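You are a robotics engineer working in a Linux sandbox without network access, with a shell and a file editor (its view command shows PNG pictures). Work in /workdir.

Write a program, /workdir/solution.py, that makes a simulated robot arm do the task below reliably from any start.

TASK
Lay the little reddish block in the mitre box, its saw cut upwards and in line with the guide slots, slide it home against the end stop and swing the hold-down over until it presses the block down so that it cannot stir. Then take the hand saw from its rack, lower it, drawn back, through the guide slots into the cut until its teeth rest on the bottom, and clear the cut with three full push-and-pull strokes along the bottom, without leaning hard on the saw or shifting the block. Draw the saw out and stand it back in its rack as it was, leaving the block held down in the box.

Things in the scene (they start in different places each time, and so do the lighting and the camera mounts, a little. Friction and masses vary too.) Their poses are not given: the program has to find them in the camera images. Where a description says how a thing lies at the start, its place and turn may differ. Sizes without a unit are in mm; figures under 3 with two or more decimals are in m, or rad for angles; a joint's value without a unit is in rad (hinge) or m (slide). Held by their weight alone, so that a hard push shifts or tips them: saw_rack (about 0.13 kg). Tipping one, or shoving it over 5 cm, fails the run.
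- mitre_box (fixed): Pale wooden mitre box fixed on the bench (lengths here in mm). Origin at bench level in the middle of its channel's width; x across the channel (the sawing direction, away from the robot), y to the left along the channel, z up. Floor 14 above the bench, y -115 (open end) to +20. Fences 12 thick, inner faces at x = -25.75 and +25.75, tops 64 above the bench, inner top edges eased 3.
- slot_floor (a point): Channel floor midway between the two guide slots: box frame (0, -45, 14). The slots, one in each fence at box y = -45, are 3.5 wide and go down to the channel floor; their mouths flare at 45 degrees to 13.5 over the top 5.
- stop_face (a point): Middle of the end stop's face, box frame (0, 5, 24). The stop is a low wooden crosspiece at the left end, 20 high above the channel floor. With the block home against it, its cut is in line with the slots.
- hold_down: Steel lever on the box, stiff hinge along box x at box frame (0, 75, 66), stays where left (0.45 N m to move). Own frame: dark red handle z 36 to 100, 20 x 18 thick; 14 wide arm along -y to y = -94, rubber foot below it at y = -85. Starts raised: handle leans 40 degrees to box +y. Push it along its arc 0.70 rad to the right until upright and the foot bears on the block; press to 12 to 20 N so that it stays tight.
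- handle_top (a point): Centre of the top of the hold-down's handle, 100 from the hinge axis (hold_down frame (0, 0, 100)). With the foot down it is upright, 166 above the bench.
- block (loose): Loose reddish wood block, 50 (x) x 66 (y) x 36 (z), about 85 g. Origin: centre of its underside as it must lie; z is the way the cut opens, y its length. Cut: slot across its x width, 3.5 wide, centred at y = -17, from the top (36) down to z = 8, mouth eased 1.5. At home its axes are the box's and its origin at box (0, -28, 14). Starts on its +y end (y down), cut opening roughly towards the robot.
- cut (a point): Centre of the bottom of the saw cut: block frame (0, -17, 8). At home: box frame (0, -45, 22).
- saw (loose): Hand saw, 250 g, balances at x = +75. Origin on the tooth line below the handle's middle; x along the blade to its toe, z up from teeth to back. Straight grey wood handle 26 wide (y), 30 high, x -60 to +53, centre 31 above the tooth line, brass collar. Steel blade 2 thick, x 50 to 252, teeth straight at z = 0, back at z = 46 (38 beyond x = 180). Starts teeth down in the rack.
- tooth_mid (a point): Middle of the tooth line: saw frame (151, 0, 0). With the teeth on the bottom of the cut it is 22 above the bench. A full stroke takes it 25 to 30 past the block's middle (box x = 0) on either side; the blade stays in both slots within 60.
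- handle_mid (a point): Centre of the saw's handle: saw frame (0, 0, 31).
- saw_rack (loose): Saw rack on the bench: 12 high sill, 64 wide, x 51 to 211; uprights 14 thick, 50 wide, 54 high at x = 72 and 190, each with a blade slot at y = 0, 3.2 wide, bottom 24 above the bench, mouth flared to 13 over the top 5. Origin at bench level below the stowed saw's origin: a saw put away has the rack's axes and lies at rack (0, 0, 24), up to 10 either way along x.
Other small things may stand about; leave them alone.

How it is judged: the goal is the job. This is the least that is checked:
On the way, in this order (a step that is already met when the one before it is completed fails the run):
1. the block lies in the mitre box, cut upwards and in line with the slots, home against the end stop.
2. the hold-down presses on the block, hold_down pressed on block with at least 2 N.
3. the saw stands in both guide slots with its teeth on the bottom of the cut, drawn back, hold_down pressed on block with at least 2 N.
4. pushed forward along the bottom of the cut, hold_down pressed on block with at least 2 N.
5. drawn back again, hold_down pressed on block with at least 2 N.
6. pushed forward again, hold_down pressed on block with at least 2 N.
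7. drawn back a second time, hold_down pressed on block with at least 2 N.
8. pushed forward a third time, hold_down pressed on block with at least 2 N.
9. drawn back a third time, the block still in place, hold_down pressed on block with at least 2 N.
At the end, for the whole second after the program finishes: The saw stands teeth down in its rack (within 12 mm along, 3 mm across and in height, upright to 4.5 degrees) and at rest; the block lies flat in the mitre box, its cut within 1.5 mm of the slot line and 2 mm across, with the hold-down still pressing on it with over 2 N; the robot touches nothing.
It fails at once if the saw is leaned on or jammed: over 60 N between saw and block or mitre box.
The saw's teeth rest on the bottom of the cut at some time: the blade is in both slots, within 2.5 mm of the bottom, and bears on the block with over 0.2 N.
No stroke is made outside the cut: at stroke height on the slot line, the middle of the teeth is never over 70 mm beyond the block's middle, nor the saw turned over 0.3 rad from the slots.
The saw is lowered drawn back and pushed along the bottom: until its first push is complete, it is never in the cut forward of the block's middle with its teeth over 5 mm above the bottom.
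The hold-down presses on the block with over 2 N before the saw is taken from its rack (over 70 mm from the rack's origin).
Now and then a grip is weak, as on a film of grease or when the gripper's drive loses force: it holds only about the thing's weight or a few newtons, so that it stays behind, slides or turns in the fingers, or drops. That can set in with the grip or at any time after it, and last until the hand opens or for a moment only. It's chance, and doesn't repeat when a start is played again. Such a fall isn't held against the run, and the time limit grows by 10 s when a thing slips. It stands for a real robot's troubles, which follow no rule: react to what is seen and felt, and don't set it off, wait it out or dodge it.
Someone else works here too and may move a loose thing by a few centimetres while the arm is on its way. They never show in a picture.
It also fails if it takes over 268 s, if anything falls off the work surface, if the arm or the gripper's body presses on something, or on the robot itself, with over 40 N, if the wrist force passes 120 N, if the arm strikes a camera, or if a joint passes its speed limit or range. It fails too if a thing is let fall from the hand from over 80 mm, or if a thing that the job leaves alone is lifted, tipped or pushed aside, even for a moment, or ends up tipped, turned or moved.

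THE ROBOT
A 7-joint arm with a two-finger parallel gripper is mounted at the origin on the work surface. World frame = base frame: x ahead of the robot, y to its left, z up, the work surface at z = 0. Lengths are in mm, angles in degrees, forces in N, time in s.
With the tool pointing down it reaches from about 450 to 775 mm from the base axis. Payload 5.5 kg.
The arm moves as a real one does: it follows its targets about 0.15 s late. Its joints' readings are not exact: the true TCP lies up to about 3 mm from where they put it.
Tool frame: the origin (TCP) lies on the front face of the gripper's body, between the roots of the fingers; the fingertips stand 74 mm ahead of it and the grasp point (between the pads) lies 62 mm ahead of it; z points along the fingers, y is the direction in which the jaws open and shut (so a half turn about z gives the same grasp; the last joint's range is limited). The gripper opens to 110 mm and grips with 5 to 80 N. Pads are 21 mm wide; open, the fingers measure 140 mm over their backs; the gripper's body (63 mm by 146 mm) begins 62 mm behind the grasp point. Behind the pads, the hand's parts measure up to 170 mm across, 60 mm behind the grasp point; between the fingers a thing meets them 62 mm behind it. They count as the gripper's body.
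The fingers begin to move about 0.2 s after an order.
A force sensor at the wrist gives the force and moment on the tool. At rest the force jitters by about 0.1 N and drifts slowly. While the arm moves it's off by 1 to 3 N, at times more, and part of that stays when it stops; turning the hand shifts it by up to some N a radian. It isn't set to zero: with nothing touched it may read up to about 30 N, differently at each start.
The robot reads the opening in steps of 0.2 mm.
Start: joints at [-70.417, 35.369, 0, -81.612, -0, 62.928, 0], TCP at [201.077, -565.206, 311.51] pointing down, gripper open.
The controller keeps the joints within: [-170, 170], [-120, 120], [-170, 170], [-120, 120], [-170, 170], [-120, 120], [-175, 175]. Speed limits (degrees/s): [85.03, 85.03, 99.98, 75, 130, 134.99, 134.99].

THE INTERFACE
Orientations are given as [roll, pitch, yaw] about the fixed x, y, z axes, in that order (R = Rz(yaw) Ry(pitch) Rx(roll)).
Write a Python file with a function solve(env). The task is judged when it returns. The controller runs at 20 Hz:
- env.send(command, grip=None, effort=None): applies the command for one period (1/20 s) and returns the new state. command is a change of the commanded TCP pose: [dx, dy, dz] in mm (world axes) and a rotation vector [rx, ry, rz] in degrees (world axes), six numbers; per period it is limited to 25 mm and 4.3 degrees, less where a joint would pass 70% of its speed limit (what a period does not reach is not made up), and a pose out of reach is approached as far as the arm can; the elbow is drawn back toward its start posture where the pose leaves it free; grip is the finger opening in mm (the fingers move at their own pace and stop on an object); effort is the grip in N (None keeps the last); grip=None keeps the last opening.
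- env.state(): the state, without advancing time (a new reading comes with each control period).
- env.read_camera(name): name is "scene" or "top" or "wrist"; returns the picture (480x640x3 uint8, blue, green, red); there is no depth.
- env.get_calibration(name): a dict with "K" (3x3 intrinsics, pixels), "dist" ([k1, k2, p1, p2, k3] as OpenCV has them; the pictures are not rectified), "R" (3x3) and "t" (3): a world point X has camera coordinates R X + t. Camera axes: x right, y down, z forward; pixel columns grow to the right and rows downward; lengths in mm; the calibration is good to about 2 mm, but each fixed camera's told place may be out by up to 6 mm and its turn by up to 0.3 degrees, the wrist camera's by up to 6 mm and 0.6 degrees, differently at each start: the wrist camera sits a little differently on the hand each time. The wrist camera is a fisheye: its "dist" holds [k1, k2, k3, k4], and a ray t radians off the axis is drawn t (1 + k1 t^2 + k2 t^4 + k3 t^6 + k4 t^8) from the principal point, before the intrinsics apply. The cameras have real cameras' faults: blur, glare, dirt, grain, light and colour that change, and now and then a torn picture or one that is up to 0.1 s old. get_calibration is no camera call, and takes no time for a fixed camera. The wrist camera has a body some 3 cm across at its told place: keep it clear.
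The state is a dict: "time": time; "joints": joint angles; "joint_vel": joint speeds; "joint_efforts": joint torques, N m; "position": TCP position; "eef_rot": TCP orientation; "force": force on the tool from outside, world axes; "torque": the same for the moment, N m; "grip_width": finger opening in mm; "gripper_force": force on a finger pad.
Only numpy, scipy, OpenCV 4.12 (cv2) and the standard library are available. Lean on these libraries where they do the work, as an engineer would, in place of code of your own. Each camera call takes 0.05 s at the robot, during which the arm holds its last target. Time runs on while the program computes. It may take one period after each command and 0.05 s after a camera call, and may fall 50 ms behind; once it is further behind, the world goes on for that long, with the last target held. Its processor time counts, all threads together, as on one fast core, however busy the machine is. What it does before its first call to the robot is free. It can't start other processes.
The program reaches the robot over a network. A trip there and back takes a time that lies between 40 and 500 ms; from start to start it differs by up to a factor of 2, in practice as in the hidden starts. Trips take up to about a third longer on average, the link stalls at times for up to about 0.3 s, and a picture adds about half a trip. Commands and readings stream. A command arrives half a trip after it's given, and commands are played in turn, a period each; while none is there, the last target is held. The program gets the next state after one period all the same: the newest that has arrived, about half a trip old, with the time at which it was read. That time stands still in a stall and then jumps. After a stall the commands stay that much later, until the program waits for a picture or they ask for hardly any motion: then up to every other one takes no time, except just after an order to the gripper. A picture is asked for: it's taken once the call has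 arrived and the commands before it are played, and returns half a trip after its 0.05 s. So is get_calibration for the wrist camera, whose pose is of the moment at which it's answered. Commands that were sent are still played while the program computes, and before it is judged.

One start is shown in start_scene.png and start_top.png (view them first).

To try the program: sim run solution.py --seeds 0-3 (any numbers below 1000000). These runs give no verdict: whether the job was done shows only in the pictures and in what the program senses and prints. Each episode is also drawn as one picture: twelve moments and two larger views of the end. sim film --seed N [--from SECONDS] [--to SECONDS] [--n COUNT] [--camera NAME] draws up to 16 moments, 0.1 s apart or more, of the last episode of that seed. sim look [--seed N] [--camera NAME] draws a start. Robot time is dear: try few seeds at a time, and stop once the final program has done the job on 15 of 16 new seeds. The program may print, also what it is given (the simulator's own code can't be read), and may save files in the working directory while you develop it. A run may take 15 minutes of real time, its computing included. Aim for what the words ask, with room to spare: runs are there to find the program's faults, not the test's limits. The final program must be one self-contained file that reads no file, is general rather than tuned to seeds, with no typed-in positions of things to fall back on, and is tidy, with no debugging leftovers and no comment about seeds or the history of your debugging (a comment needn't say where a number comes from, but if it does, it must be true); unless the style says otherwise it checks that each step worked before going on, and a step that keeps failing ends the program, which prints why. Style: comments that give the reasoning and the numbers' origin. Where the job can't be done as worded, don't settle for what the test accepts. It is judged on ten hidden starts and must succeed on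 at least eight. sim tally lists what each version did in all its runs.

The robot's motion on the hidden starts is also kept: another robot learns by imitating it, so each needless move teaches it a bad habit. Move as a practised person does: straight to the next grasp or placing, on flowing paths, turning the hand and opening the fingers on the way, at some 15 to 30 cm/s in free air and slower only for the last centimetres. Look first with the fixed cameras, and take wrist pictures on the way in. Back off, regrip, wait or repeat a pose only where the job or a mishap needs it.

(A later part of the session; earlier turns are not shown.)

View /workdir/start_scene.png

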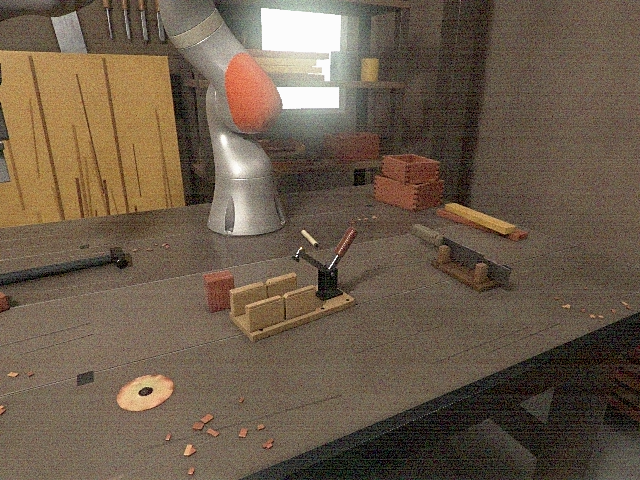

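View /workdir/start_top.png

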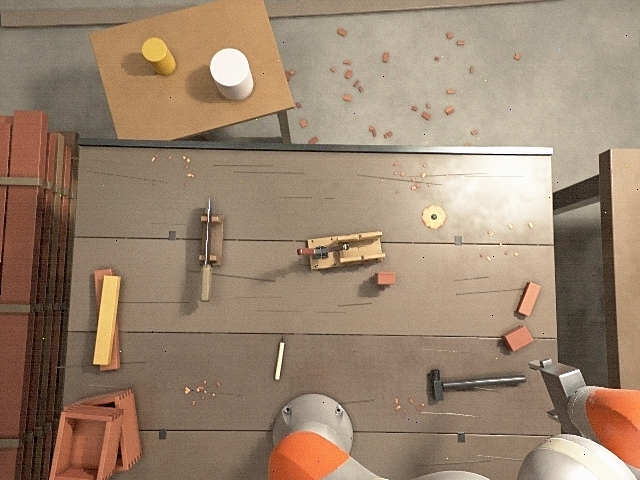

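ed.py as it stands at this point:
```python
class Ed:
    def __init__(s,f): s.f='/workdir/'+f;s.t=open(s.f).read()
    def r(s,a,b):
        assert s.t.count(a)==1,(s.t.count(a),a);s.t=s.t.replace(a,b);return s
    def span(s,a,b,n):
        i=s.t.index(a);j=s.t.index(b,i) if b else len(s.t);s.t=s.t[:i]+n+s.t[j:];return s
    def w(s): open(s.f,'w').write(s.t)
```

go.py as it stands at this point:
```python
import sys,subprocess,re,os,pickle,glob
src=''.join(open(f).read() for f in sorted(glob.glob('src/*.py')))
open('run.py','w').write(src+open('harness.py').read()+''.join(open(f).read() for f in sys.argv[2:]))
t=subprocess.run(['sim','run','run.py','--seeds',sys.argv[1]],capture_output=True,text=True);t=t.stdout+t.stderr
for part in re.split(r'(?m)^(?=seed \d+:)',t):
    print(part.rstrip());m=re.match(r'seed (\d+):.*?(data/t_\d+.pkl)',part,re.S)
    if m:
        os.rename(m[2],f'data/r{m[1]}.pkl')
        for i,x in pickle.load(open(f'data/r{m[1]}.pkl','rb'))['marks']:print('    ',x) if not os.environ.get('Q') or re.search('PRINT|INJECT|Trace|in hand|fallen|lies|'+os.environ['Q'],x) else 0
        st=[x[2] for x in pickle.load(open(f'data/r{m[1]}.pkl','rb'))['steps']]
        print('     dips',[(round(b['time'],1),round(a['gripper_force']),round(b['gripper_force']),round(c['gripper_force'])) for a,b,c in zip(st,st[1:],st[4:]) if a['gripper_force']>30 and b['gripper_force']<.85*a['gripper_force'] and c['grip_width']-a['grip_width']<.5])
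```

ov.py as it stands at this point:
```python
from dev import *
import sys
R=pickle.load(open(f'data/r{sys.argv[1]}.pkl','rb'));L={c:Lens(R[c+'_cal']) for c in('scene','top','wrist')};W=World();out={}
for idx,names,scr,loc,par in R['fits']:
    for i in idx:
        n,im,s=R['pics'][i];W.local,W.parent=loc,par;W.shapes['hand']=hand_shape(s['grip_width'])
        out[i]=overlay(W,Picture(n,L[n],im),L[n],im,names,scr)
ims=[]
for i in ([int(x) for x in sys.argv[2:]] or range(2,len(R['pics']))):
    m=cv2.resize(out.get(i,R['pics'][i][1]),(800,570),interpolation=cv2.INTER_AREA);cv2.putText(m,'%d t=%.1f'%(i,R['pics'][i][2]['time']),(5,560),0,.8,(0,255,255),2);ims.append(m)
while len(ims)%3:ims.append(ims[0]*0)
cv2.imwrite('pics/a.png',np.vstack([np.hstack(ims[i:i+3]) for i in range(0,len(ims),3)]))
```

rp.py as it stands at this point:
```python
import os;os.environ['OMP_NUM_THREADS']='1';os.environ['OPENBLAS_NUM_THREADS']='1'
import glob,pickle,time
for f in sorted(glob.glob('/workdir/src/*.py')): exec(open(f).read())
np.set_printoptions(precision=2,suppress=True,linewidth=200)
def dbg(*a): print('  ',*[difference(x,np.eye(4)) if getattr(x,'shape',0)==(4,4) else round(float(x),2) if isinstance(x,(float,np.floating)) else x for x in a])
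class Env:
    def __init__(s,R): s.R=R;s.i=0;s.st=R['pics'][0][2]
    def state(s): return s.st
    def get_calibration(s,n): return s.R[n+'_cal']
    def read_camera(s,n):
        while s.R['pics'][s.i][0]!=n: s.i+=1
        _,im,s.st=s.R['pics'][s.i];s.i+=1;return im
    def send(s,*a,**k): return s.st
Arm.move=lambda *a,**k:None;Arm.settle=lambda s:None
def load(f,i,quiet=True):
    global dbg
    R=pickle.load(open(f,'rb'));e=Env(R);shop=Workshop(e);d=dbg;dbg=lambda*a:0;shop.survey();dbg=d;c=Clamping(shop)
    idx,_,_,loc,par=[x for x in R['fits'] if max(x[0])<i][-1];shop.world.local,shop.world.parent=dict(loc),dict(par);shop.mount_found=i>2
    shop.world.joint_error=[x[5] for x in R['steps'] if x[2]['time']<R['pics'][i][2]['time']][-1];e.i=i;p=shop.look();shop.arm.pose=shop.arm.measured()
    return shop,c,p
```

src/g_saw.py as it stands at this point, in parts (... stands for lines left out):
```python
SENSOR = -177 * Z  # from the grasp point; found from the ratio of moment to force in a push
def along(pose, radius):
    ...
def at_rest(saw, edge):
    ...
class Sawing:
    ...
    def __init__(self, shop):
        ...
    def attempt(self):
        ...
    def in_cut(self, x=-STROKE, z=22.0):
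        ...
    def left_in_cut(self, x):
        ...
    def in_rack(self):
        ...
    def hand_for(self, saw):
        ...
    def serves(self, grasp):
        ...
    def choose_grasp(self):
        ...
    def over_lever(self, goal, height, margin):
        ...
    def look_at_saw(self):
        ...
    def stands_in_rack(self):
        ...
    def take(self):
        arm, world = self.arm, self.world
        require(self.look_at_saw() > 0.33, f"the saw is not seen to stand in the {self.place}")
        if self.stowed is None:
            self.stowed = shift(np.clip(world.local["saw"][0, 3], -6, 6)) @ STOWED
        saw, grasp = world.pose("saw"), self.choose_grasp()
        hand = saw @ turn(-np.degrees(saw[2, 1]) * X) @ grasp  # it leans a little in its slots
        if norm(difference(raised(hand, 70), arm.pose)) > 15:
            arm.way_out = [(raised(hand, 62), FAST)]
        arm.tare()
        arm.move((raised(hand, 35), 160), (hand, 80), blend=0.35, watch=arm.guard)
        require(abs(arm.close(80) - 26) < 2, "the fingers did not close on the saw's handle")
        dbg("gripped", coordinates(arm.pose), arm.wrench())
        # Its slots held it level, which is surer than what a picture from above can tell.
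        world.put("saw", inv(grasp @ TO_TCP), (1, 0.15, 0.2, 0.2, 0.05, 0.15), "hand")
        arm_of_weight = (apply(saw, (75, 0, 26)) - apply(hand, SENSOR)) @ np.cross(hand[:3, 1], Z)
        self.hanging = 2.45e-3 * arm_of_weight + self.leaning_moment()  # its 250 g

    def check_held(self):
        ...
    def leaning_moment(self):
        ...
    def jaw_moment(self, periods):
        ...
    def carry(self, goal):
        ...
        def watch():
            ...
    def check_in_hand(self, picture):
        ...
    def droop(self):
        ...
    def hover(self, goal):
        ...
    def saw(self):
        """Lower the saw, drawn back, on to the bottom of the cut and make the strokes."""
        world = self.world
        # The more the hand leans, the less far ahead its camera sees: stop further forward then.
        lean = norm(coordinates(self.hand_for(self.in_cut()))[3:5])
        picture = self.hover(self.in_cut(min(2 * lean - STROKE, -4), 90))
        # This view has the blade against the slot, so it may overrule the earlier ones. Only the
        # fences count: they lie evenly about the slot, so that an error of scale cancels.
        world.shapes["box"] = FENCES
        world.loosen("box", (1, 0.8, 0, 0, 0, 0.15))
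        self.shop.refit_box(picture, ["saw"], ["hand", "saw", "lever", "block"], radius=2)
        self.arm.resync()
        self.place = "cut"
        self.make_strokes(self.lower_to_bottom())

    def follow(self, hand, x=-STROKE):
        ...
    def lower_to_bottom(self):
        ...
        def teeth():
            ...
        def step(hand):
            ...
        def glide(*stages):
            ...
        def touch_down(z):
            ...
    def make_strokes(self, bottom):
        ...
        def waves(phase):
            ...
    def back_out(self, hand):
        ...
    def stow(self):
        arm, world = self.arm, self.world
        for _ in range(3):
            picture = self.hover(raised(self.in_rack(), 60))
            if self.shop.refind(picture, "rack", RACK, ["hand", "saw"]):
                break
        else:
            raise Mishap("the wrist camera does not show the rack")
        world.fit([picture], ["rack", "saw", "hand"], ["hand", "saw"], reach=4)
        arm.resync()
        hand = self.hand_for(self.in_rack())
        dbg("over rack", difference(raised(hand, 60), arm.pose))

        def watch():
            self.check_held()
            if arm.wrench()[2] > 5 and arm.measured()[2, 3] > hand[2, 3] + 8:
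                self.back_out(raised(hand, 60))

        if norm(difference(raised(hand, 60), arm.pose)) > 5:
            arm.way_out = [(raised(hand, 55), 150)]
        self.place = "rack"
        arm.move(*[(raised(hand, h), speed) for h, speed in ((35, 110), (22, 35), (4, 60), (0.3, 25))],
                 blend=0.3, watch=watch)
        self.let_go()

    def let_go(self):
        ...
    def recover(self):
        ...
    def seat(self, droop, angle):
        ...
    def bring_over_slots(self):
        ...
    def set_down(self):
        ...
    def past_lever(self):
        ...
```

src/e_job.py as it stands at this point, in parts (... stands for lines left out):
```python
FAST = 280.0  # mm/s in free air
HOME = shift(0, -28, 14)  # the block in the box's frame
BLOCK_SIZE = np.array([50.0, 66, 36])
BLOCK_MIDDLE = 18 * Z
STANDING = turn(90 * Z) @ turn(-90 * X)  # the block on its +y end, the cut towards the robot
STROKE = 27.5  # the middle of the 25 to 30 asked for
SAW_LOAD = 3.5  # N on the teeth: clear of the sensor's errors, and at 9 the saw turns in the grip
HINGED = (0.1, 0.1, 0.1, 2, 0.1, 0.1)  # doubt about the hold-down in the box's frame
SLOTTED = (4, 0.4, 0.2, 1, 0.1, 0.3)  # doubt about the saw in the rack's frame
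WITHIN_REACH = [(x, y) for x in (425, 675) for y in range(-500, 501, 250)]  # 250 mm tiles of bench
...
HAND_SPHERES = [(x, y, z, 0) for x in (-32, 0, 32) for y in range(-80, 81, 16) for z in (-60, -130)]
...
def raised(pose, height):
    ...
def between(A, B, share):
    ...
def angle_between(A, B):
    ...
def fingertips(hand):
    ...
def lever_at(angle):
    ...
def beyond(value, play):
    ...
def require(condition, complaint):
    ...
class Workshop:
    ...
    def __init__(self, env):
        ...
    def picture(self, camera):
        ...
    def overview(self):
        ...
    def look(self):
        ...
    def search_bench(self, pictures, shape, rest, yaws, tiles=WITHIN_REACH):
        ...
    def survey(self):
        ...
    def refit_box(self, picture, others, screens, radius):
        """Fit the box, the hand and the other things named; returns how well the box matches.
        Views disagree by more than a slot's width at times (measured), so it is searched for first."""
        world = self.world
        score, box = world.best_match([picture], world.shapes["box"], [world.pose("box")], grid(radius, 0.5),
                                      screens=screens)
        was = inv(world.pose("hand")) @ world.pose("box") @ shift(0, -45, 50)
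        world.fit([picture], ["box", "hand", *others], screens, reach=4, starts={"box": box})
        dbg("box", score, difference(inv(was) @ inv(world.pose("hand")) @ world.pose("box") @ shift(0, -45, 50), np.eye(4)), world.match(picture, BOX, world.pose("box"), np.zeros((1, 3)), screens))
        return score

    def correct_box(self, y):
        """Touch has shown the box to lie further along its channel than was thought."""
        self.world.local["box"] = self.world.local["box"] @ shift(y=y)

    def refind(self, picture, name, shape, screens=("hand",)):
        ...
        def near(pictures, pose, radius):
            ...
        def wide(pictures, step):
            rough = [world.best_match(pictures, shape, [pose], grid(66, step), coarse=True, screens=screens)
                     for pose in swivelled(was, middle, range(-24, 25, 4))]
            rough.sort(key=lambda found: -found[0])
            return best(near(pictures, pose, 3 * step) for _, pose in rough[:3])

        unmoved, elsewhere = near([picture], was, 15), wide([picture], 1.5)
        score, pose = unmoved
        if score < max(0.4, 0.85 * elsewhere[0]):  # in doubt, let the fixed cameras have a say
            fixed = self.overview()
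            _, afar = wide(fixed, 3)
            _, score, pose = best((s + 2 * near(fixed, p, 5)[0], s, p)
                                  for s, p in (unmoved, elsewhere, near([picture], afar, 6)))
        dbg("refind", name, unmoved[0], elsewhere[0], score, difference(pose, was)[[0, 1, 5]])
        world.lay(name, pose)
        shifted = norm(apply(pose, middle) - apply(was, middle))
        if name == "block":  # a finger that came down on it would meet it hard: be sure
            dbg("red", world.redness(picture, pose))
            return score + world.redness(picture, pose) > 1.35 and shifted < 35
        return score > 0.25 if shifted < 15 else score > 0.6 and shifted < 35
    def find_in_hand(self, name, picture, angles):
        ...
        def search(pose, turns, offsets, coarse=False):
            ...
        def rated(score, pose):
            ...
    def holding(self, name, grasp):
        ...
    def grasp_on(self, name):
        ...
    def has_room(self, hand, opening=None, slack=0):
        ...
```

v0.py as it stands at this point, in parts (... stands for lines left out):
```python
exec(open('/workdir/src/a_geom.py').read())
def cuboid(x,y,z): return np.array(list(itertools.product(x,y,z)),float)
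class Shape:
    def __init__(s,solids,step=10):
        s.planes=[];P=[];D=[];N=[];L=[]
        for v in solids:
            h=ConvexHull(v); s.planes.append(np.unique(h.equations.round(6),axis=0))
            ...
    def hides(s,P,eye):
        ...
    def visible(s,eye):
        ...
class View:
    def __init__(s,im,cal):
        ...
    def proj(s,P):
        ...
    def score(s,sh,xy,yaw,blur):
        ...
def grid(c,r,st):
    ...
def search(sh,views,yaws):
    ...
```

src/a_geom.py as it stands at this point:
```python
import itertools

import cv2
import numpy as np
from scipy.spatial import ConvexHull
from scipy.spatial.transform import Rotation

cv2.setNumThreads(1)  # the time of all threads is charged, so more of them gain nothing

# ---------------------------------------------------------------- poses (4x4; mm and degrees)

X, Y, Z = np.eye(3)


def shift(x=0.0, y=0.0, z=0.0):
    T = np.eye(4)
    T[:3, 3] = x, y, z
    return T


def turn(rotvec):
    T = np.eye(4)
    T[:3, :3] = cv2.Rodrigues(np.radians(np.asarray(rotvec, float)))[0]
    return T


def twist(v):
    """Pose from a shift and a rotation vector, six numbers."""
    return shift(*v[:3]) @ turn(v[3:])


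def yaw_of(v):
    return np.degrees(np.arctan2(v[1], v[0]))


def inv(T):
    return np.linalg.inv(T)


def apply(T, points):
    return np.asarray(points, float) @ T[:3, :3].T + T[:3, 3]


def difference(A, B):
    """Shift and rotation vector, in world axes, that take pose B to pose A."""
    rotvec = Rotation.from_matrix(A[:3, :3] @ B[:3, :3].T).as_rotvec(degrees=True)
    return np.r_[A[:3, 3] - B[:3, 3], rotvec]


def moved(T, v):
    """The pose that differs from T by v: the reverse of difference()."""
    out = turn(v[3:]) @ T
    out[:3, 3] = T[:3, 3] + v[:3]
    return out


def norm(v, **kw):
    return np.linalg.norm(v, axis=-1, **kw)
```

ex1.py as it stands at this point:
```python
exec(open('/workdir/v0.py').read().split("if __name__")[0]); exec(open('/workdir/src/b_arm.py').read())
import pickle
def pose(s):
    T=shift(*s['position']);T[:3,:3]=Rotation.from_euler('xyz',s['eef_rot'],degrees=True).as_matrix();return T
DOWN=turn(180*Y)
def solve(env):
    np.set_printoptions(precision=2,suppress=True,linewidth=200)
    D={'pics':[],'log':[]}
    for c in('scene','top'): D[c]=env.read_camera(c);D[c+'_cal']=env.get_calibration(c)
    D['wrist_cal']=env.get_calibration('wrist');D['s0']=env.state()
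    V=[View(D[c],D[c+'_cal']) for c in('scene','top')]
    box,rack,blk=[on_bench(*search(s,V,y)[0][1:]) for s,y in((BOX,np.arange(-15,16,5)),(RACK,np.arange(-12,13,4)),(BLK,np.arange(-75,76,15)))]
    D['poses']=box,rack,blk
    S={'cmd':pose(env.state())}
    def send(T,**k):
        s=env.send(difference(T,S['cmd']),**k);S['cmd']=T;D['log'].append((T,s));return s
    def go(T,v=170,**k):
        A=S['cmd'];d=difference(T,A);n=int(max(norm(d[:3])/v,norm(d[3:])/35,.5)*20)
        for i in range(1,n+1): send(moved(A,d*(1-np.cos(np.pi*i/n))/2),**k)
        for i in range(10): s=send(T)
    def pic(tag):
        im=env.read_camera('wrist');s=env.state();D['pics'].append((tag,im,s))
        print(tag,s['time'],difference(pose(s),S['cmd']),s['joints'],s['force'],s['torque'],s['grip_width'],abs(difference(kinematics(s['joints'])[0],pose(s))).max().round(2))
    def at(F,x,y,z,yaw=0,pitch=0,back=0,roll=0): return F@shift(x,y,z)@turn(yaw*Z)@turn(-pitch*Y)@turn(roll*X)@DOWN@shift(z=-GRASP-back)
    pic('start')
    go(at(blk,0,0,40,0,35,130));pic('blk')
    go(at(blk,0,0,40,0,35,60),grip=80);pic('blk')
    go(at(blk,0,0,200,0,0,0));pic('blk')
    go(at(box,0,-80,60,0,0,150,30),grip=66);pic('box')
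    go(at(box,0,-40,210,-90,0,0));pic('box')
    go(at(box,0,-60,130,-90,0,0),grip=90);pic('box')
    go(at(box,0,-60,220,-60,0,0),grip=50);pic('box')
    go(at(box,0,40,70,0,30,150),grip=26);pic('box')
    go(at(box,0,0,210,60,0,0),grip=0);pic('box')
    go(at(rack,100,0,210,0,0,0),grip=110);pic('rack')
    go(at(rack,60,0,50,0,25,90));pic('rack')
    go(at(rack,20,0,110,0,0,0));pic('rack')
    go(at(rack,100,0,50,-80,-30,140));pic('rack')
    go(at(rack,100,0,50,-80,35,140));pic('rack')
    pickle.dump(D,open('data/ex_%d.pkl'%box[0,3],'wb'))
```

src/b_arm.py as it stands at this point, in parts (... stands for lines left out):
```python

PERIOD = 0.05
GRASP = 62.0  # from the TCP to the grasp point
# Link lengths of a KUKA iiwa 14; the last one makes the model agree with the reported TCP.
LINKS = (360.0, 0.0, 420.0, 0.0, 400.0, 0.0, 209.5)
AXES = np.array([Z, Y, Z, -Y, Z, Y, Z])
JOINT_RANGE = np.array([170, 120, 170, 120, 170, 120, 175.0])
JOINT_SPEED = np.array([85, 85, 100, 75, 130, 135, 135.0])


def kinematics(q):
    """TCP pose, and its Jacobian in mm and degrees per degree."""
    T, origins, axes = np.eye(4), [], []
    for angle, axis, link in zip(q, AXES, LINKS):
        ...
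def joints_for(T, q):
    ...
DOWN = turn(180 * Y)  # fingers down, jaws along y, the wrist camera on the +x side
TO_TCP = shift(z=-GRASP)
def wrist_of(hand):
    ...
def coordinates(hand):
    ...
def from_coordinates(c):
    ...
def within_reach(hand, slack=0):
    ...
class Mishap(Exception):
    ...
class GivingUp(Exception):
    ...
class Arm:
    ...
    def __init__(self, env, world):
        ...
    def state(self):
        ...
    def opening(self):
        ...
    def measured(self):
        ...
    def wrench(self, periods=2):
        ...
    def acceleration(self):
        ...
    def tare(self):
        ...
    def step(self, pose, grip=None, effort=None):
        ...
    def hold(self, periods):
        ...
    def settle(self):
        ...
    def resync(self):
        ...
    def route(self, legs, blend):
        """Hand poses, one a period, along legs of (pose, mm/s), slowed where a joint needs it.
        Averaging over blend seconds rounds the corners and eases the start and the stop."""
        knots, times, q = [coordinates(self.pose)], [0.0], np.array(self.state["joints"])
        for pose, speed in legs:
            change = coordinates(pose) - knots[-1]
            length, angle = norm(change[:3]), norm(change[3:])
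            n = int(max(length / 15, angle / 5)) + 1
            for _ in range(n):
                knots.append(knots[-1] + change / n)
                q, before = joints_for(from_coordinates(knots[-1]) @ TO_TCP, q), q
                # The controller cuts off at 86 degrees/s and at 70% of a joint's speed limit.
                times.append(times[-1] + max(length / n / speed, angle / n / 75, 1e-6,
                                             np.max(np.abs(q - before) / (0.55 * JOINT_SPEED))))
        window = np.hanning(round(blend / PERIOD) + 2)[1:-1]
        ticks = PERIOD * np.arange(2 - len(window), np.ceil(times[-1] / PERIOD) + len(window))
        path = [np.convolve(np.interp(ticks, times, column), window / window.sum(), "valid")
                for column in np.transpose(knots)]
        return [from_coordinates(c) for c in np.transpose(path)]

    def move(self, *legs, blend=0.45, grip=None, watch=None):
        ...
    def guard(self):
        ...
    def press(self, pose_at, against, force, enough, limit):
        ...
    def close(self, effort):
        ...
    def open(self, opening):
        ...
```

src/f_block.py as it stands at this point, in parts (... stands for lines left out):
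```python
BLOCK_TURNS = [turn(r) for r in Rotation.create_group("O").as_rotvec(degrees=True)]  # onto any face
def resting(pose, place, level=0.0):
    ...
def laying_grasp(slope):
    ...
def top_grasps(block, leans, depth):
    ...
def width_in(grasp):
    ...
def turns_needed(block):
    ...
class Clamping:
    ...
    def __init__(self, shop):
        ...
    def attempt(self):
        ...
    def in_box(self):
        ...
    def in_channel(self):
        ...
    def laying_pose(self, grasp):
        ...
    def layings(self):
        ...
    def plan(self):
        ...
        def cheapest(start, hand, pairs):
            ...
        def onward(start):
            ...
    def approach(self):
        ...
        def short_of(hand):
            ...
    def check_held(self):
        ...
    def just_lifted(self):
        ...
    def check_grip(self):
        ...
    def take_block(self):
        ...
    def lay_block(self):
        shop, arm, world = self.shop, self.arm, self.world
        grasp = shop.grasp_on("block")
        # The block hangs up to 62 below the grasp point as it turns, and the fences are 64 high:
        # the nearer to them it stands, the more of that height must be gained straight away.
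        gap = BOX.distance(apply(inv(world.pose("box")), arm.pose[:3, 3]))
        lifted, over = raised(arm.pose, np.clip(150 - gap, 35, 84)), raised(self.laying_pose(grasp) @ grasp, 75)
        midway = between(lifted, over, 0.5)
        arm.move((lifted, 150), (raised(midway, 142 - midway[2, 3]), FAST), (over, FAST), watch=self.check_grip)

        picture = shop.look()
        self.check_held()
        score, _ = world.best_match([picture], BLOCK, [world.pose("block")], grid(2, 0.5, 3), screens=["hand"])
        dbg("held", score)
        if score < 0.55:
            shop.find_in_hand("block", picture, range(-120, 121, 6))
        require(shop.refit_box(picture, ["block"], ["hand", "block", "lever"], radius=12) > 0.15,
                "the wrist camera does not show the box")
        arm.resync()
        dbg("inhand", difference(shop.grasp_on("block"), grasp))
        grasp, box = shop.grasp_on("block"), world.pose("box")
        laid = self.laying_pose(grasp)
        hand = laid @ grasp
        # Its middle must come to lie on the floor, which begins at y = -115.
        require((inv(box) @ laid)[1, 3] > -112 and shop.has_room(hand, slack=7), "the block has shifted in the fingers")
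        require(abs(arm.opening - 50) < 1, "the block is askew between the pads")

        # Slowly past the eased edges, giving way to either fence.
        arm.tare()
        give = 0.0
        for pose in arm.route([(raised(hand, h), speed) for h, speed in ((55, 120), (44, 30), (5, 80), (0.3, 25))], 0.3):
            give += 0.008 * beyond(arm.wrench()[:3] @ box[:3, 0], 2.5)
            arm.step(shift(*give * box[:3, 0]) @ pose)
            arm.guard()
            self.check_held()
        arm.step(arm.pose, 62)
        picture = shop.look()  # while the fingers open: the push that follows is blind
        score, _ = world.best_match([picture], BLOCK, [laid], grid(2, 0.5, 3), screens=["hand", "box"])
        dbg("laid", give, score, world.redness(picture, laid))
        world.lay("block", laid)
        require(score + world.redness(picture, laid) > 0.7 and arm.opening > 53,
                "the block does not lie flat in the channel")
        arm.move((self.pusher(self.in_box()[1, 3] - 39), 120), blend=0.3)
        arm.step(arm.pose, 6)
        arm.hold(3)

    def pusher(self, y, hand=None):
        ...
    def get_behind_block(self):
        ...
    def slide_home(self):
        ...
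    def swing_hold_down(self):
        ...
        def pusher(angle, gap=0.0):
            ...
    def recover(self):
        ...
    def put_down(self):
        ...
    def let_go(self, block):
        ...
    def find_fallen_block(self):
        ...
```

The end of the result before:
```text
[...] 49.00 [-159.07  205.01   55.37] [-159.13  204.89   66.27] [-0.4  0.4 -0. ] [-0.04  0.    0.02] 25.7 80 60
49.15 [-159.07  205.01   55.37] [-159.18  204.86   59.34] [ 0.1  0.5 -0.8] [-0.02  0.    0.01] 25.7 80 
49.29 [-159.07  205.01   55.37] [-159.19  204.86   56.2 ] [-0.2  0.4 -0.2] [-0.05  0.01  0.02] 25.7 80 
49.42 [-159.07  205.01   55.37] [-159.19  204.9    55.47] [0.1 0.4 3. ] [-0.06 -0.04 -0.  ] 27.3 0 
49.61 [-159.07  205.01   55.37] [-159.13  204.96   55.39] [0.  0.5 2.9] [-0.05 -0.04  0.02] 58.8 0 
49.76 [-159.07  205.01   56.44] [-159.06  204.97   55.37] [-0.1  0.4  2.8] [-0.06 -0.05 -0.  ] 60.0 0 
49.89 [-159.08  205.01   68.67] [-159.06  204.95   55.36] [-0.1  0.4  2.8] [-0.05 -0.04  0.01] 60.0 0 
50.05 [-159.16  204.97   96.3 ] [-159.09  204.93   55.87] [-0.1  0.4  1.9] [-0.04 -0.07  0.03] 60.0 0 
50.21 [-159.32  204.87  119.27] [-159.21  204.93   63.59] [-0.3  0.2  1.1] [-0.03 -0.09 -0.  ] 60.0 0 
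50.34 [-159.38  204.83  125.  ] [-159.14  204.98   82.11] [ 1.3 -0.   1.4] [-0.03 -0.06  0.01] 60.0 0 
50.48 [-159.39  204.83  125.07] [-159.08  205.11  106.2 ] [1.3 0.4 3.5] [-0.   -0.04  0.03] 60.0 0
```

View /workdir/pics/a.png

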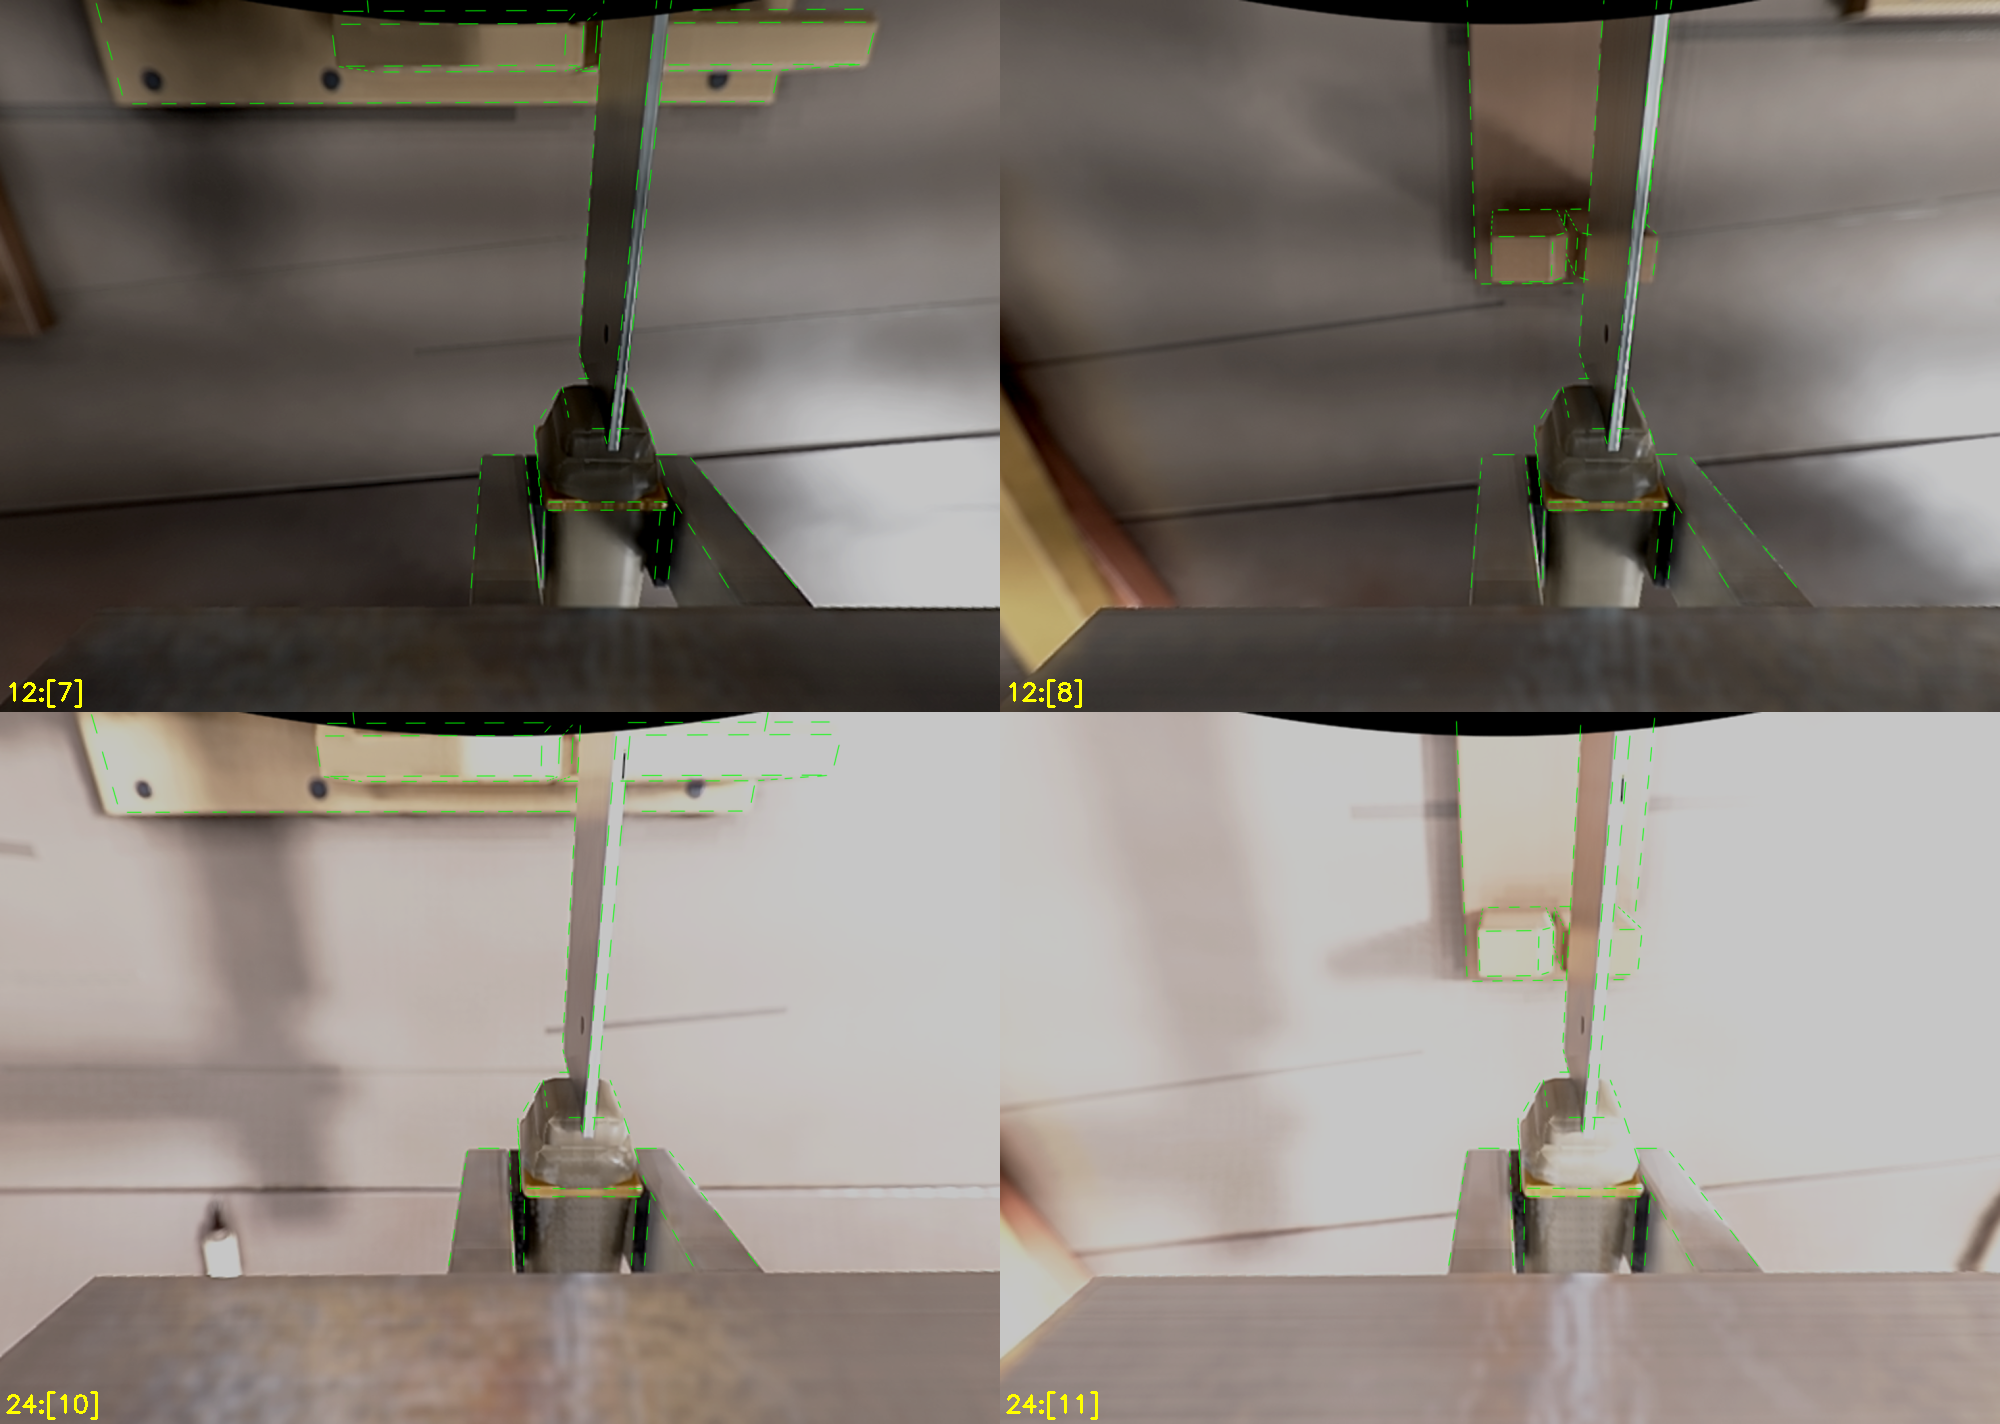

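```bash
cd /workdir && python3 - <<'E'
from ed import Ed
Ed('src/g_saw.py').r('''        arm, world = self.arm, self.world
        for _ in range(3):
            picture = self.hover(raised''','''        arm, world, rack = self.arm, self.world, self.world.pose("rack")
        for _ in range(3):
            picture = self.hover(raised''').r('''        world.fit([picture], ["rack", "saw", "hand"]''','''        if norm(apply(world.pose("rack"), 72 * X) - apply(rack, 72 * X)) < 3:
            # It has not been moved. This view may show the near upright only, so keep its heading.
            world.lay("rack", rack, (1, 0.7, 0.1, 0.05, 0.05, 0.12))
        world.fit([picture], ["rack", "saw", "hand"]''').r('''            if arm.wrench()[2] > 5 and arm.measured()[2, 3] > hand[2, 3] + 8:''','''            if arm.wrench(5)[2] > 5.5 and arm.measured()[2, 3] > hand[2, 3] + 8:  # more than a brush''').r('''        self.arm.resync()
        self.place = "cut"
''','''        self.shop.correct_box(-0.3)  # the mean amount by which touch corrects this view (measured)
        self.arm.resync()
        self.place = "cut"
''').w()
Ed('src/e_job.py').r('''        was = inv(world.pose("hand")) @ world.pose("box") @ shift(0, -45, 50)
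''','').span('        dbg("box", score','        return score\n\n    def correct_box','        dbg("box", score)\n').r('''"""Touch has shown the box to lie further along its channel than was thought."""''','''"""Take the box to lie further along its channel than was thought."""''').w()
Ed('src/a_geom.py').r('import itertools\n','''"""Clamp a block in a mitre box, clear its cut with three strokes of a hand saw, stow the saw.

Seeing: things are found by matching the edges of their known shapes, first in the fixed cameras'
pictures and then in a wrist picture on the way in to each grasp or placing. One Kalman filter
takes in all these views and with them learns the errors of the camera mounts and the joints.

Feeling: the end stop, the hold-down's pressure and the bottom of the cut are found by the wrist
force. That news comes late over the network, so the last millimetres are crept.

Checking: each step ends with a check by sight or touch. If it fails, a Mishap is raised, the
program takes stock and tries again; after four tries it stops and prints why.

Lengths are in mm and angles in degrees. Numbers marked "measured" come from pictures and readings
taken in trials; limits on match scores and forces were chosen from what those trials showed.
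"""

import itertools
''').w()
E
cat > build.py <<'E'
import glob,ast
t=''.join(l for f in sorted(glob.glob('src/*.py')) for l in open(f) if not l.strip().startswith('dbg('))
ast.parse(t);open('solution.py','w').write(t)
for i,l in enumerate(t.split('\n'),1):
    if len(l)>120 or 'dbg' in l or 'seed' in l:print(i,len(l),l)
tree=ast.parse(t)
for f in ast.walk(tree):
    if isinstance(f,ast.FunctionDef):
        st={n.id for n in ast.walk(f) if isinstance(n,ast.Name) and isinstance(n.ctx,ast.Store)}|{a.arg for a in f.args.args}
        ld={n.id for n in ast.walk(f) if isinstance(n,ast.Name) and isinstance(n.ctx,ast.Load)}
        if st-ld-{'_','self'}:print('unused',f.name,st-ld-{'_','self'})
used={n.id for n in ast.walk(tree) if isinstance(n,ast.Name) and isinstance(n.ctx,ast.Load)}|{n.attr for n in ast.walk(tree) if isinstance(n,ast.Attribute) and isinstance(n.ctx,ast.Load)}
print('never used',{n.name for n in ast.walk(tree) if isinstance(n,(ast.FunctionDef,ast.ClassDef))}.union(n.id for n in ast.walk(tree) if isinstance(n,ast.Name))-used)
E
python3 build.py
```

```text
1078 121         for pose in arm.route([(raised(hand, h), speed) for h, speed in ((55, 120), (44, 30), (5, 80), (0.3, 25))], 0.3):
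1206 130         on_bench = max(world.redness(p, pose) for p in pictures) > 0.5 and BOX.distance(apply(inv(box) @ pose, BLOCK_MIDDLE)) > 14
1212 123             poses = [box @ resting(turn(yaw * Z) @ face, (0, y), 14) for face in faces for yaw in (-10, 0, 10, 80, 90, 100)
1224 131                 rough = [world.best_match([picture], UNCUT_BLOCK, [p], grid(18, 1.5), screens=screens, coarse=True) for p in poses]
1230 121             alike = [pose @ shift(*BLOCK_MIDDLE) @ turn(180 * axis) @ shift(*-BLOCK_MIDDLE) for axis in (0 * X, X, Y, Z)]
never used {'_', 'JOINT_RANGE', 'moved', '__init__'}
```

```bash
cd /workdir && python3 - <<'E'
from ed import Ed
Ed('src/a_geom.py').span('def moved(','def norm(','').r('after four tries','after five tries').w()
Ed('src/b_arm.py').span('JOINT_RANGE','JOINT_SPEED','').w()
Ed('src/h_main.py').r('tries=4','tries=5').w()
Ed('src/f_block.py').r('''        give = 0.0
        for pose in arm.route([(raised(hand, h), speed) for h, speed in ((55, 120), (44, 30), (5, 80), (0.3, 25))], 0.3):''','''        give, stages = 0.0, ((55, 120), (44, 30), (5, 80), (0.3, 25))
        for pose in arm.route([(raised(hand, height), speed) for height, speed in stages], 0.3):''').r('''        on_bench = max(world.redness(p, pose) for p in pictures) > 0.5 and BOX.distance(apply(inv(box) @ pose, BLOCK_MIDDLE)) > 14''','''        on_bench = (max(world.redness(p, pose) for p in pictures) > 0.5
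                    and BOX.distance(apply(inv(box) @ pose, BLOCK_MIDDLE)) > 14)''').r('''(0, y), 14) for face in faces for yaw in (-10, 0, 10, 80, 90, 100)
                     for y in (-100, -70, -40) if''','''(0, y), 14)
                     for face in faces for yaw in (-10, 0, 10, 80, 90, 100) for y in (-100, -70, -40)
                     if''').r('''screens=screens, coarse=True) for p in poses]''','''screens=screens, coarse=True)
                         for p in poses]''').r('''shift(*-BLOCK_MIDDLE) for axis in''','''shift(*-BLOCK_MIDDLE)
                     for axis in''').r('''        # Slowly past the eased edges, giving way to either fence.''','''        # Slowly past the eased edges, 47 to 50 above the floor, giving way to either fence.''').w()
E
python3 build.py; sim run solution.py --seeds 100-103
```

```text
never used {'_', '__init__'}
seed 100: ran (53.32 s, 1.09 s of it while the program computed)
  peaks (forces smoothed over 0.04 s; joint_speed as a share of its limit): {'wrist_N': 19.99, 'joint_speed': 0.55}
  printed:
    Done: the block is held down, the cut has had three strokes and the saw is in its rack.
seed 101: ran (46.89 s, 1.05 s of it while the program computed)
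  peaks (forces smoothed over 0.04 s; joint_speed as a share of its limit): {'wrist_N': 19.24, 'joint_speed': 0.56}
  printed:
    Done: the block is held down, the cut has had three strokes and the saw is in its rack.
seed 102: ran (54.53 s, 1.14 s of it while the program computed)
  peaks (forces smoothed over 0.04 s; joint_speed as a share of its limit): {'wrist_N': 21.42, 'joint_speed': 0.57}; upsets: ['block was moved 26 mm at 3.1 s']
  printed:
    Done: the block is held down, the cut has had three strokes and the saw is in its rack.
seed 103: ran (26.92 s, 1.42 s of it while the program computed)
  peaks (forces smoothed over 0.04 s; joint_speed as a share of its limit): {'wrist_N': 2.6, 'joint_speed': 0.54}; upsets: ['block was moved 18 mm at 12.2 s']
  printed:
    clamping the block: the wrist camera does not show the block
    clamping the block: the block is not seen to lie flat on the bench or in the channel
    clamping the block: the block is not seen to lie flat on the bench or in the channel
    clamping the block: the block is not seen to lie flat on the bench or in the channel
    clamping the block: the block is not seen to lie flat on the bench or in the channel
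    Stopped: clamping the block failed 5 times.
seed 100 drawn, picture: /workdir/pics/film_81_100.png
seed 101 drawn, picture: /workdir/pics/film_81_101.png
seed 102 drawn, picture: /workdir/pics/film_81_102.png
seed 103 drawn, picture: /workdir/pics/film_81_103.png
4 run
```

```bash
cd /workdir && cat > fault.py <<'E'

Clamping.recover=lambda s:(_ for _ in ()).throw(GivingUp('x'))
E
python3 go.py 103 fault.py; python3 ov.py 103 0 1 2
```

View /workdir/pics/a.png

```text

seed 103: ran (9.86 s, 0.86 s of it while the program computed)
  peaks (forces smoothed over 0.04 s; joint_speed as a share of its limit): {'wrist_N': 0.84, 'joint_speed': 0.54}
  printed:
    data/t_516148.pkl
seed 103 drawn, picture: /workdir/pics/film_82_103.png
1 run
     1.6 box 0.5 [615.88 -12.06] 6.5
     1.8 rack 0.37 [523.04 228.32] 1.6
     1.9 block 0.4 [ 322.58 -575.98] 124.5
     5.1 refind block 0.49 0.31 0.49 [14.59 14.42 -2.  ]
     5.1 red -0.17
     6.8 refind block 0.47 0.39 0.47 [ 4.07  2.4  -2.  ]
     6.8 red -0.19
     8.4 refind block 0.48 0.44 0.48 [ 1.8  -1.36 -2.  ]
     8.4 red -0.22
     8.4 PRINT clamping the block: the wrist camera does not show the block
     8.4 PRINT Stopped: x.
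     dips []
```

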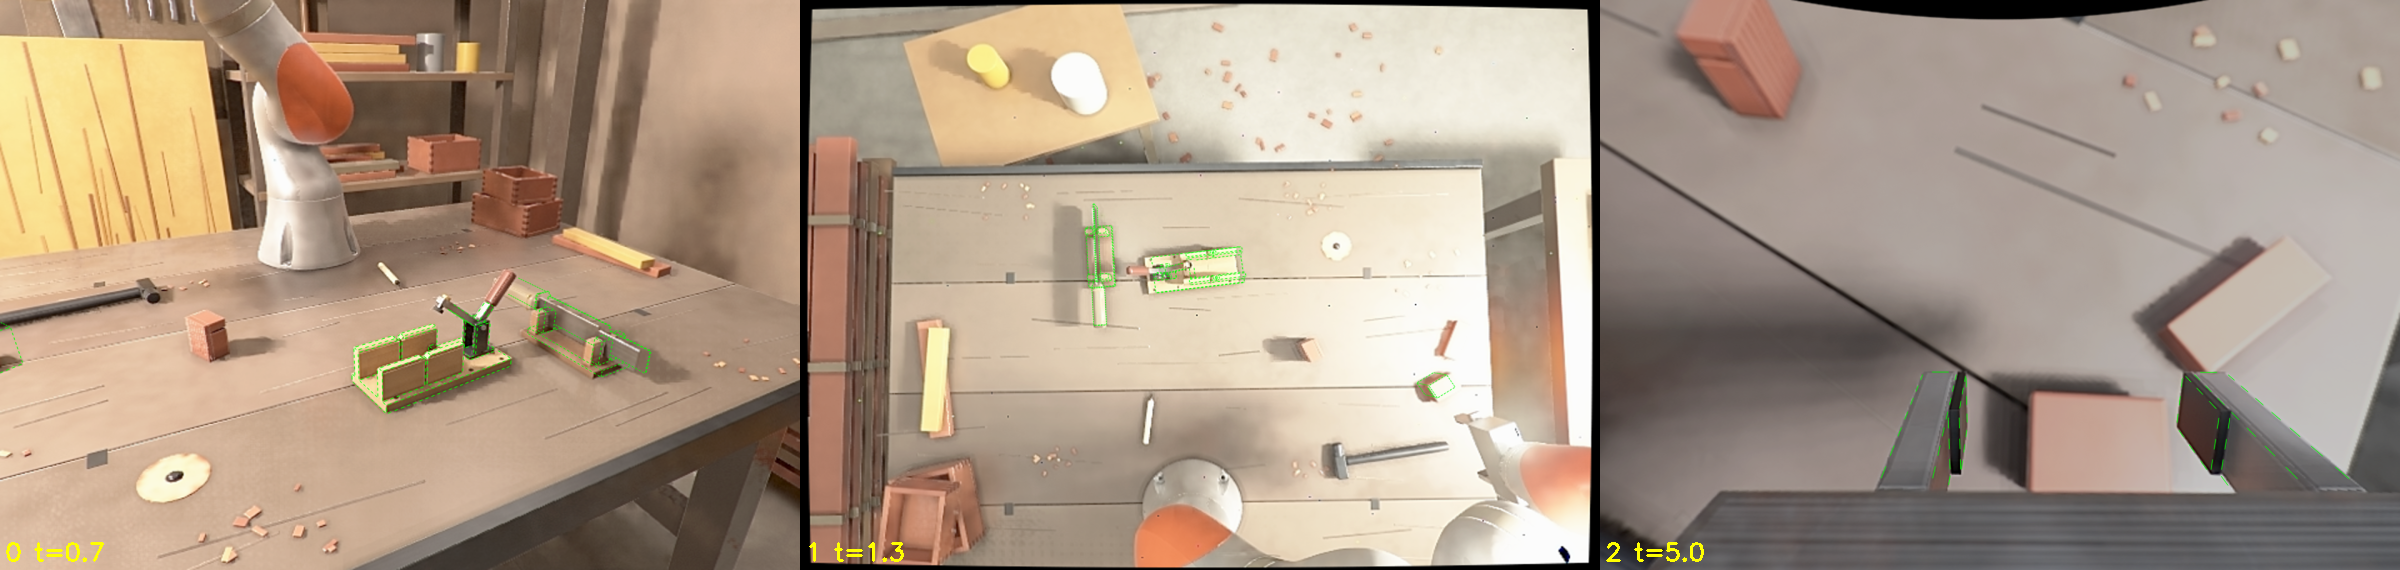

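```bash
cd /workdir && cat > sv.py <<'E'
from rp import *
import sys
for sd in sys.argv[1:]:
    R=pickle.load(open(f'data/r{sd}.pkl','rb'));shop=Workshop(Env(R));W=shop.world;pics=shop.overview();match=W.best_match
    shape=BLOCK;middle=shape.mids.mean(0);rest=resting(STANDING,(0,0));yaws=range(-75,76,15)
    rough=[match(pics,shape,[pose],grid(126,7),coarse=True) for tile in WITHIN_REACH for pose in swivelled(shift(*tile)@rest,middle,yaws)]
    rough.sort(key=lambda f:-f[0]);out=[]
    for k,(s0,pose) in enumerate(rough[:40]):
        s,p=match(pics,shape,swivelled(pose,middle,np.linspace(-.6,.6,5)*15),grid(12,2))
        out.append((s,k,s0,p))
    out.sort(key=lambda f:-f[0]);seen=[];print(sd)
    for s,k,s0,p in out:
        if any(norm(p[:2,3]-q)<45 for q in seen):continue
        seen.append(p[:2,3]);first=min(kk for ss,kk,_,pp in out if norm(p[:2,3]-pp[:2,3])<12)
        print('   ',p[:2,3].round(),round(yaw_of(p[:3,0])-90),'rank',first,'coarse %.2f fine %.2f'%(s0,s),np.array([W.match(q,shape,p,np.zeros((1,3)))[0] for q in pics]),'red',np.array([W.redness(q,p) for q in pics]),'cut',np.array([0.]))
        if len(seen)>1:break
E
python3 sv.py 103 $(seq 0 26)
```

```text
103
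    [ 413. -314.] -64 rank 8 coarse 0.27 fine 0.41 [0.67 0.15] red [0.81 0.12] cut [0.]
    [ 323. -576.] 34 rank 5 coarse 0.29 fine 0.40 [0.16 0.42] red [0.24 0.39] cut [0.]
0
    [ 442. -297.] -30 rank 0 coarse 0.40 fine 0.45 [0.19 0.71] red [0.79 0.9 ] cut [0.]
    [661. -84.] -15 rank 1 coarse 0.23 fine 0.36 [0.12 0.6 ] red [ 0.19 -0.32] cut [0.]
1
    [ 422. -293.] -9 rank 0 coarse 0.38 fine 0.50 [0.69 0.3 ] red [0.84 0.69] cut [0.]
    [ 300. -595.] -50 rank 27 coarse 0.19 fine 0.40 [0.12 0.46] red [-0.19  0.55] cut [0.]
2
    [ 492. -199.] 10 rank 0 coarse 0.50 fine 0.62 [0.69 0.54] red [0.91 0.88] cut [0.]
    [ 325. -592.] 30 rank 3 coarse 0.28 fine 0.43 [0.48 0.36] red [0.71 0.4 ] cut [0.]
3
    [ 599. -355.] 6 rank 0 coarse 0.42 fine 0.74 [0.87 0.6 ] red [0.89 0.89] cut [0.]
    [ 310. -601.] -51 rank 5 coarse 0.29 fine 0.40 [0.14 0.43] red [0.45 0.51] cut [0.]
4
    [ 580. -256.] -40 rank 0 coarse 0.47 fine 0.62 [0.66 0.58] red [0.91 0.88] cut [0.]
    [ 305. -599.] -54 rank 4 coarse 0.29 fine 0.43 [0.24 0.54] red [0.18 0.65] cut [0.]
5
    [ 424. -197.] -15 rank 0 coarse 0.49 fine 0.69 [0.67 0.71] red [0.9 0.9] cut [0.]
    [660.  23.] 4 rank 6 coarse 0.23 fine 0.33 [0.13 0.52] red [-0.16 -0.23] cut [0.]
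6
    [ 349. -363.] -10 rank 0 coarse 0.48 fine 0.60 [0.66 0.53] red [0.94 0.8 ] cut [0.]
    [ 593. -163.] -9 rank 3 coarse 0.27 fine 0.33 [0.32 0.34] red [-0.03 -0.37] cut [0.]
7
    [ 379. -289.] -36 rank 0 coarse 0.43 fine 0.55 [0.59 0.51] red [0.88 0.9 ] cut [0.]
    [ 314. -593.] 36 rank 12 coarse 0.20 fine 0.48 [0.   0.48] red [0.   0.76] cut [0.]
8
    [ 373. -366.] -36 rank 0 coarse 0.43 fine 0.57 [0.52 0.63] red [0.87 0.87] cut [0.]
    [ 308. -608.] -51 rank 6 coarse 0.33 fine 0.48 [0.25 0.52] red [0.49 0.64] cut [0.]
9
    [ 510. -162.] 34 rank 0 coarse 0.32 fine 0.43 [0.55 0.31] red [0.9 0. ] cut [0.]
    [556.  -6.] 0 rank 6 coarse 0.19 fine 0.28 [0.17 0.38] red [ 0.18 -0.37] cut [0.]
10
    [ 580. -329.] 30 rank 0 coarse 0.47 fine 0.61 [0.7  0.51] red [0.93 0.84] cut [0.]
    [ 565. -282.] 0 rank 9 coarse 0.21 fine 0.40 [0.27 0.52] red [-0.25  0.15] cut [0.]
11
    [ 432. -315.] 0 rank 0 coarse 0.31 fine 0.49 [0.9  0.07] red [0.94 0.  ] cut [0.]
    [586.  78.] -39 rank 8 coarse 0.21 fine 0.32 [0.38 0.26] red [-0.18 -0.07] cut [0.]
12
    [ 563. -212.] 9 rank 0 coarse 0.43 fine 0.66 [0.68 0.64] red [0.92 0.85] cut [0.]
    [505.  39.] -84 rank 7 coarse 0.30 fine 0.45 [0.41 0.5 ] red [ 0.45 -0.31] cut [0.]
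13
    [ 524. -195.] -10 rank 0 coarse 0.46 fine 0.60 [0.74 0.46] red [0.92 0.85] cut [0.]
    [ 314. -604.] -60 rank 8 coarse 0.23 fine 0.40 [0.33 0.39] red [0.51 0.45] cut [0.]
14
    [ 597. -281.] -15 rank 0 coarse 0.38 fine 0.58 [0.62 0.54] red [0.9  0.84] cut [0.]
    [654. -44.] 9 rank 6 coarse 0.24 fine 0.38 [0.13 0.62] red [-0.1  -0.26] cut [0.]
15
    [ 592. -284.] 30 rank 0 coarse 0.52 fine 0.65 [0.64 0.67] red [0.93 0.89] cut [0.]
    [589. -93.] -25 rank 3 coarse 0.28 fine 0.36 [0.35 0.37] red [0.44 0.22] cut [0.]
16
    [ 319. -597.] 10 rank 14 coarse 0.14 fine 0.56 [0.58 0.15] red [0.39 0.39] cut [0.]
    [ 420. -285.] 6 rank 0 coarse 0.27 fine 0.41 [0.74 0.08] red [0.82 0.61] cut [0.]
17
    [ 435. -262.] -45 rank 0 coarse 0.49 fine 0.59 [0.54 0.63] red [0.9  0.83] cut [0.]
    [ 303. -602.] -55 rank 7 coarse 0.33 fine 0.45 [0.36 0.48] red [0.27 0.71] cut [0.]
18
    [ 559. -217.] -66 rank 0 coarse 0.27 fine 0.56 [0.55 0.54] red [0.91 0.04] cut [0.]
    [ 320. -578.] 39 rank 3 coarse 0.23 fine 0.33 [0.18 0.4 ] red [0.42 0.5 ] cut [0.]
19
    [ 384. -241.] -15 rank 0 coarse 0.55 fine 0.58 [0.62 0.55] red [0.89 0.89] cut [0.]
    [ 312. -603.] -60 rank 4 coarse 0.33 fine 0.37 [0.21 0.51] red [0.34 0.62] cut [0.]
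20
    [ 501. -329.] -6 rank 0 coarse 0.56 fine 0.69 [0.83 0.54] red [0.96 0.88] cut [0.]
    [ 308. -604.] -51 rank 9 coarse 0.27 fine 0.45 [0.44 0.38] red [-0.1   0.56] cut [0.]
21
    [ 572. -349.] -30 rank 0 coarse 0.36 fine 0.40 [0.46 0.35] red [0.54 0.66] cut [0.]
    [ 315. -580.] 40 rank 13 coarse 0.19 fine 0.35 [0.   0.41] red [0.1  0.58] cut [0.]
22
    [ 411. -426.] -9 rank 0 coarse 0.43 fine 0.63 [0.74 0.53] red [0.93 0.82] cut [0.]
    [ 315. -596.] 24 rank 2 coarse 0.31 fine 0.50 [0.38 0.52] red [0.77 0.78] cut [0.]
23
    [ 485. -296.] -4 rank 0 coarse 0.51 fine 0.75 [0.88 0.63] red [0.95 0.91] cut [0.]
    [ 314. -589.] 34 rank 6 coarse 0.31 fine 0.44 [0.33 0.48] red [0.58 0.77] cut [0.]
24
    [ 520. -284.] -10 rank 0 coarse 0.59 fine 0.69 [0.76 0.62] red [0.95 0.8 ] cut [0.]
    [ 294. -598.] -70 rank 5 coarse 0.20 fine 0.37 [0.24 0.44] red [0.03 0.62] cut [0.]
25
    [ 389. -251.] -10 rank 0 coarse 0.42 fine 0.61 [0.74 0.47] red [0.89 0.88] cut [0.]
    [ 300. -617.] -70 rank 6 coarse 0.22 fine 0.34 [0.32 0.28] red [0.59 0.58] cut [0.]
26
    [ 635. -241.] -4 rank 0 coarse 0.47 fine 0.60 [0.61 0.58] red [0.87 0.89] cut [0.]
    [623.  16.] 0 rank 3 coarse 0.32 fine 0.41 [0.12 0.7 ] red [-0.08  0.04] cut [0.]
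```

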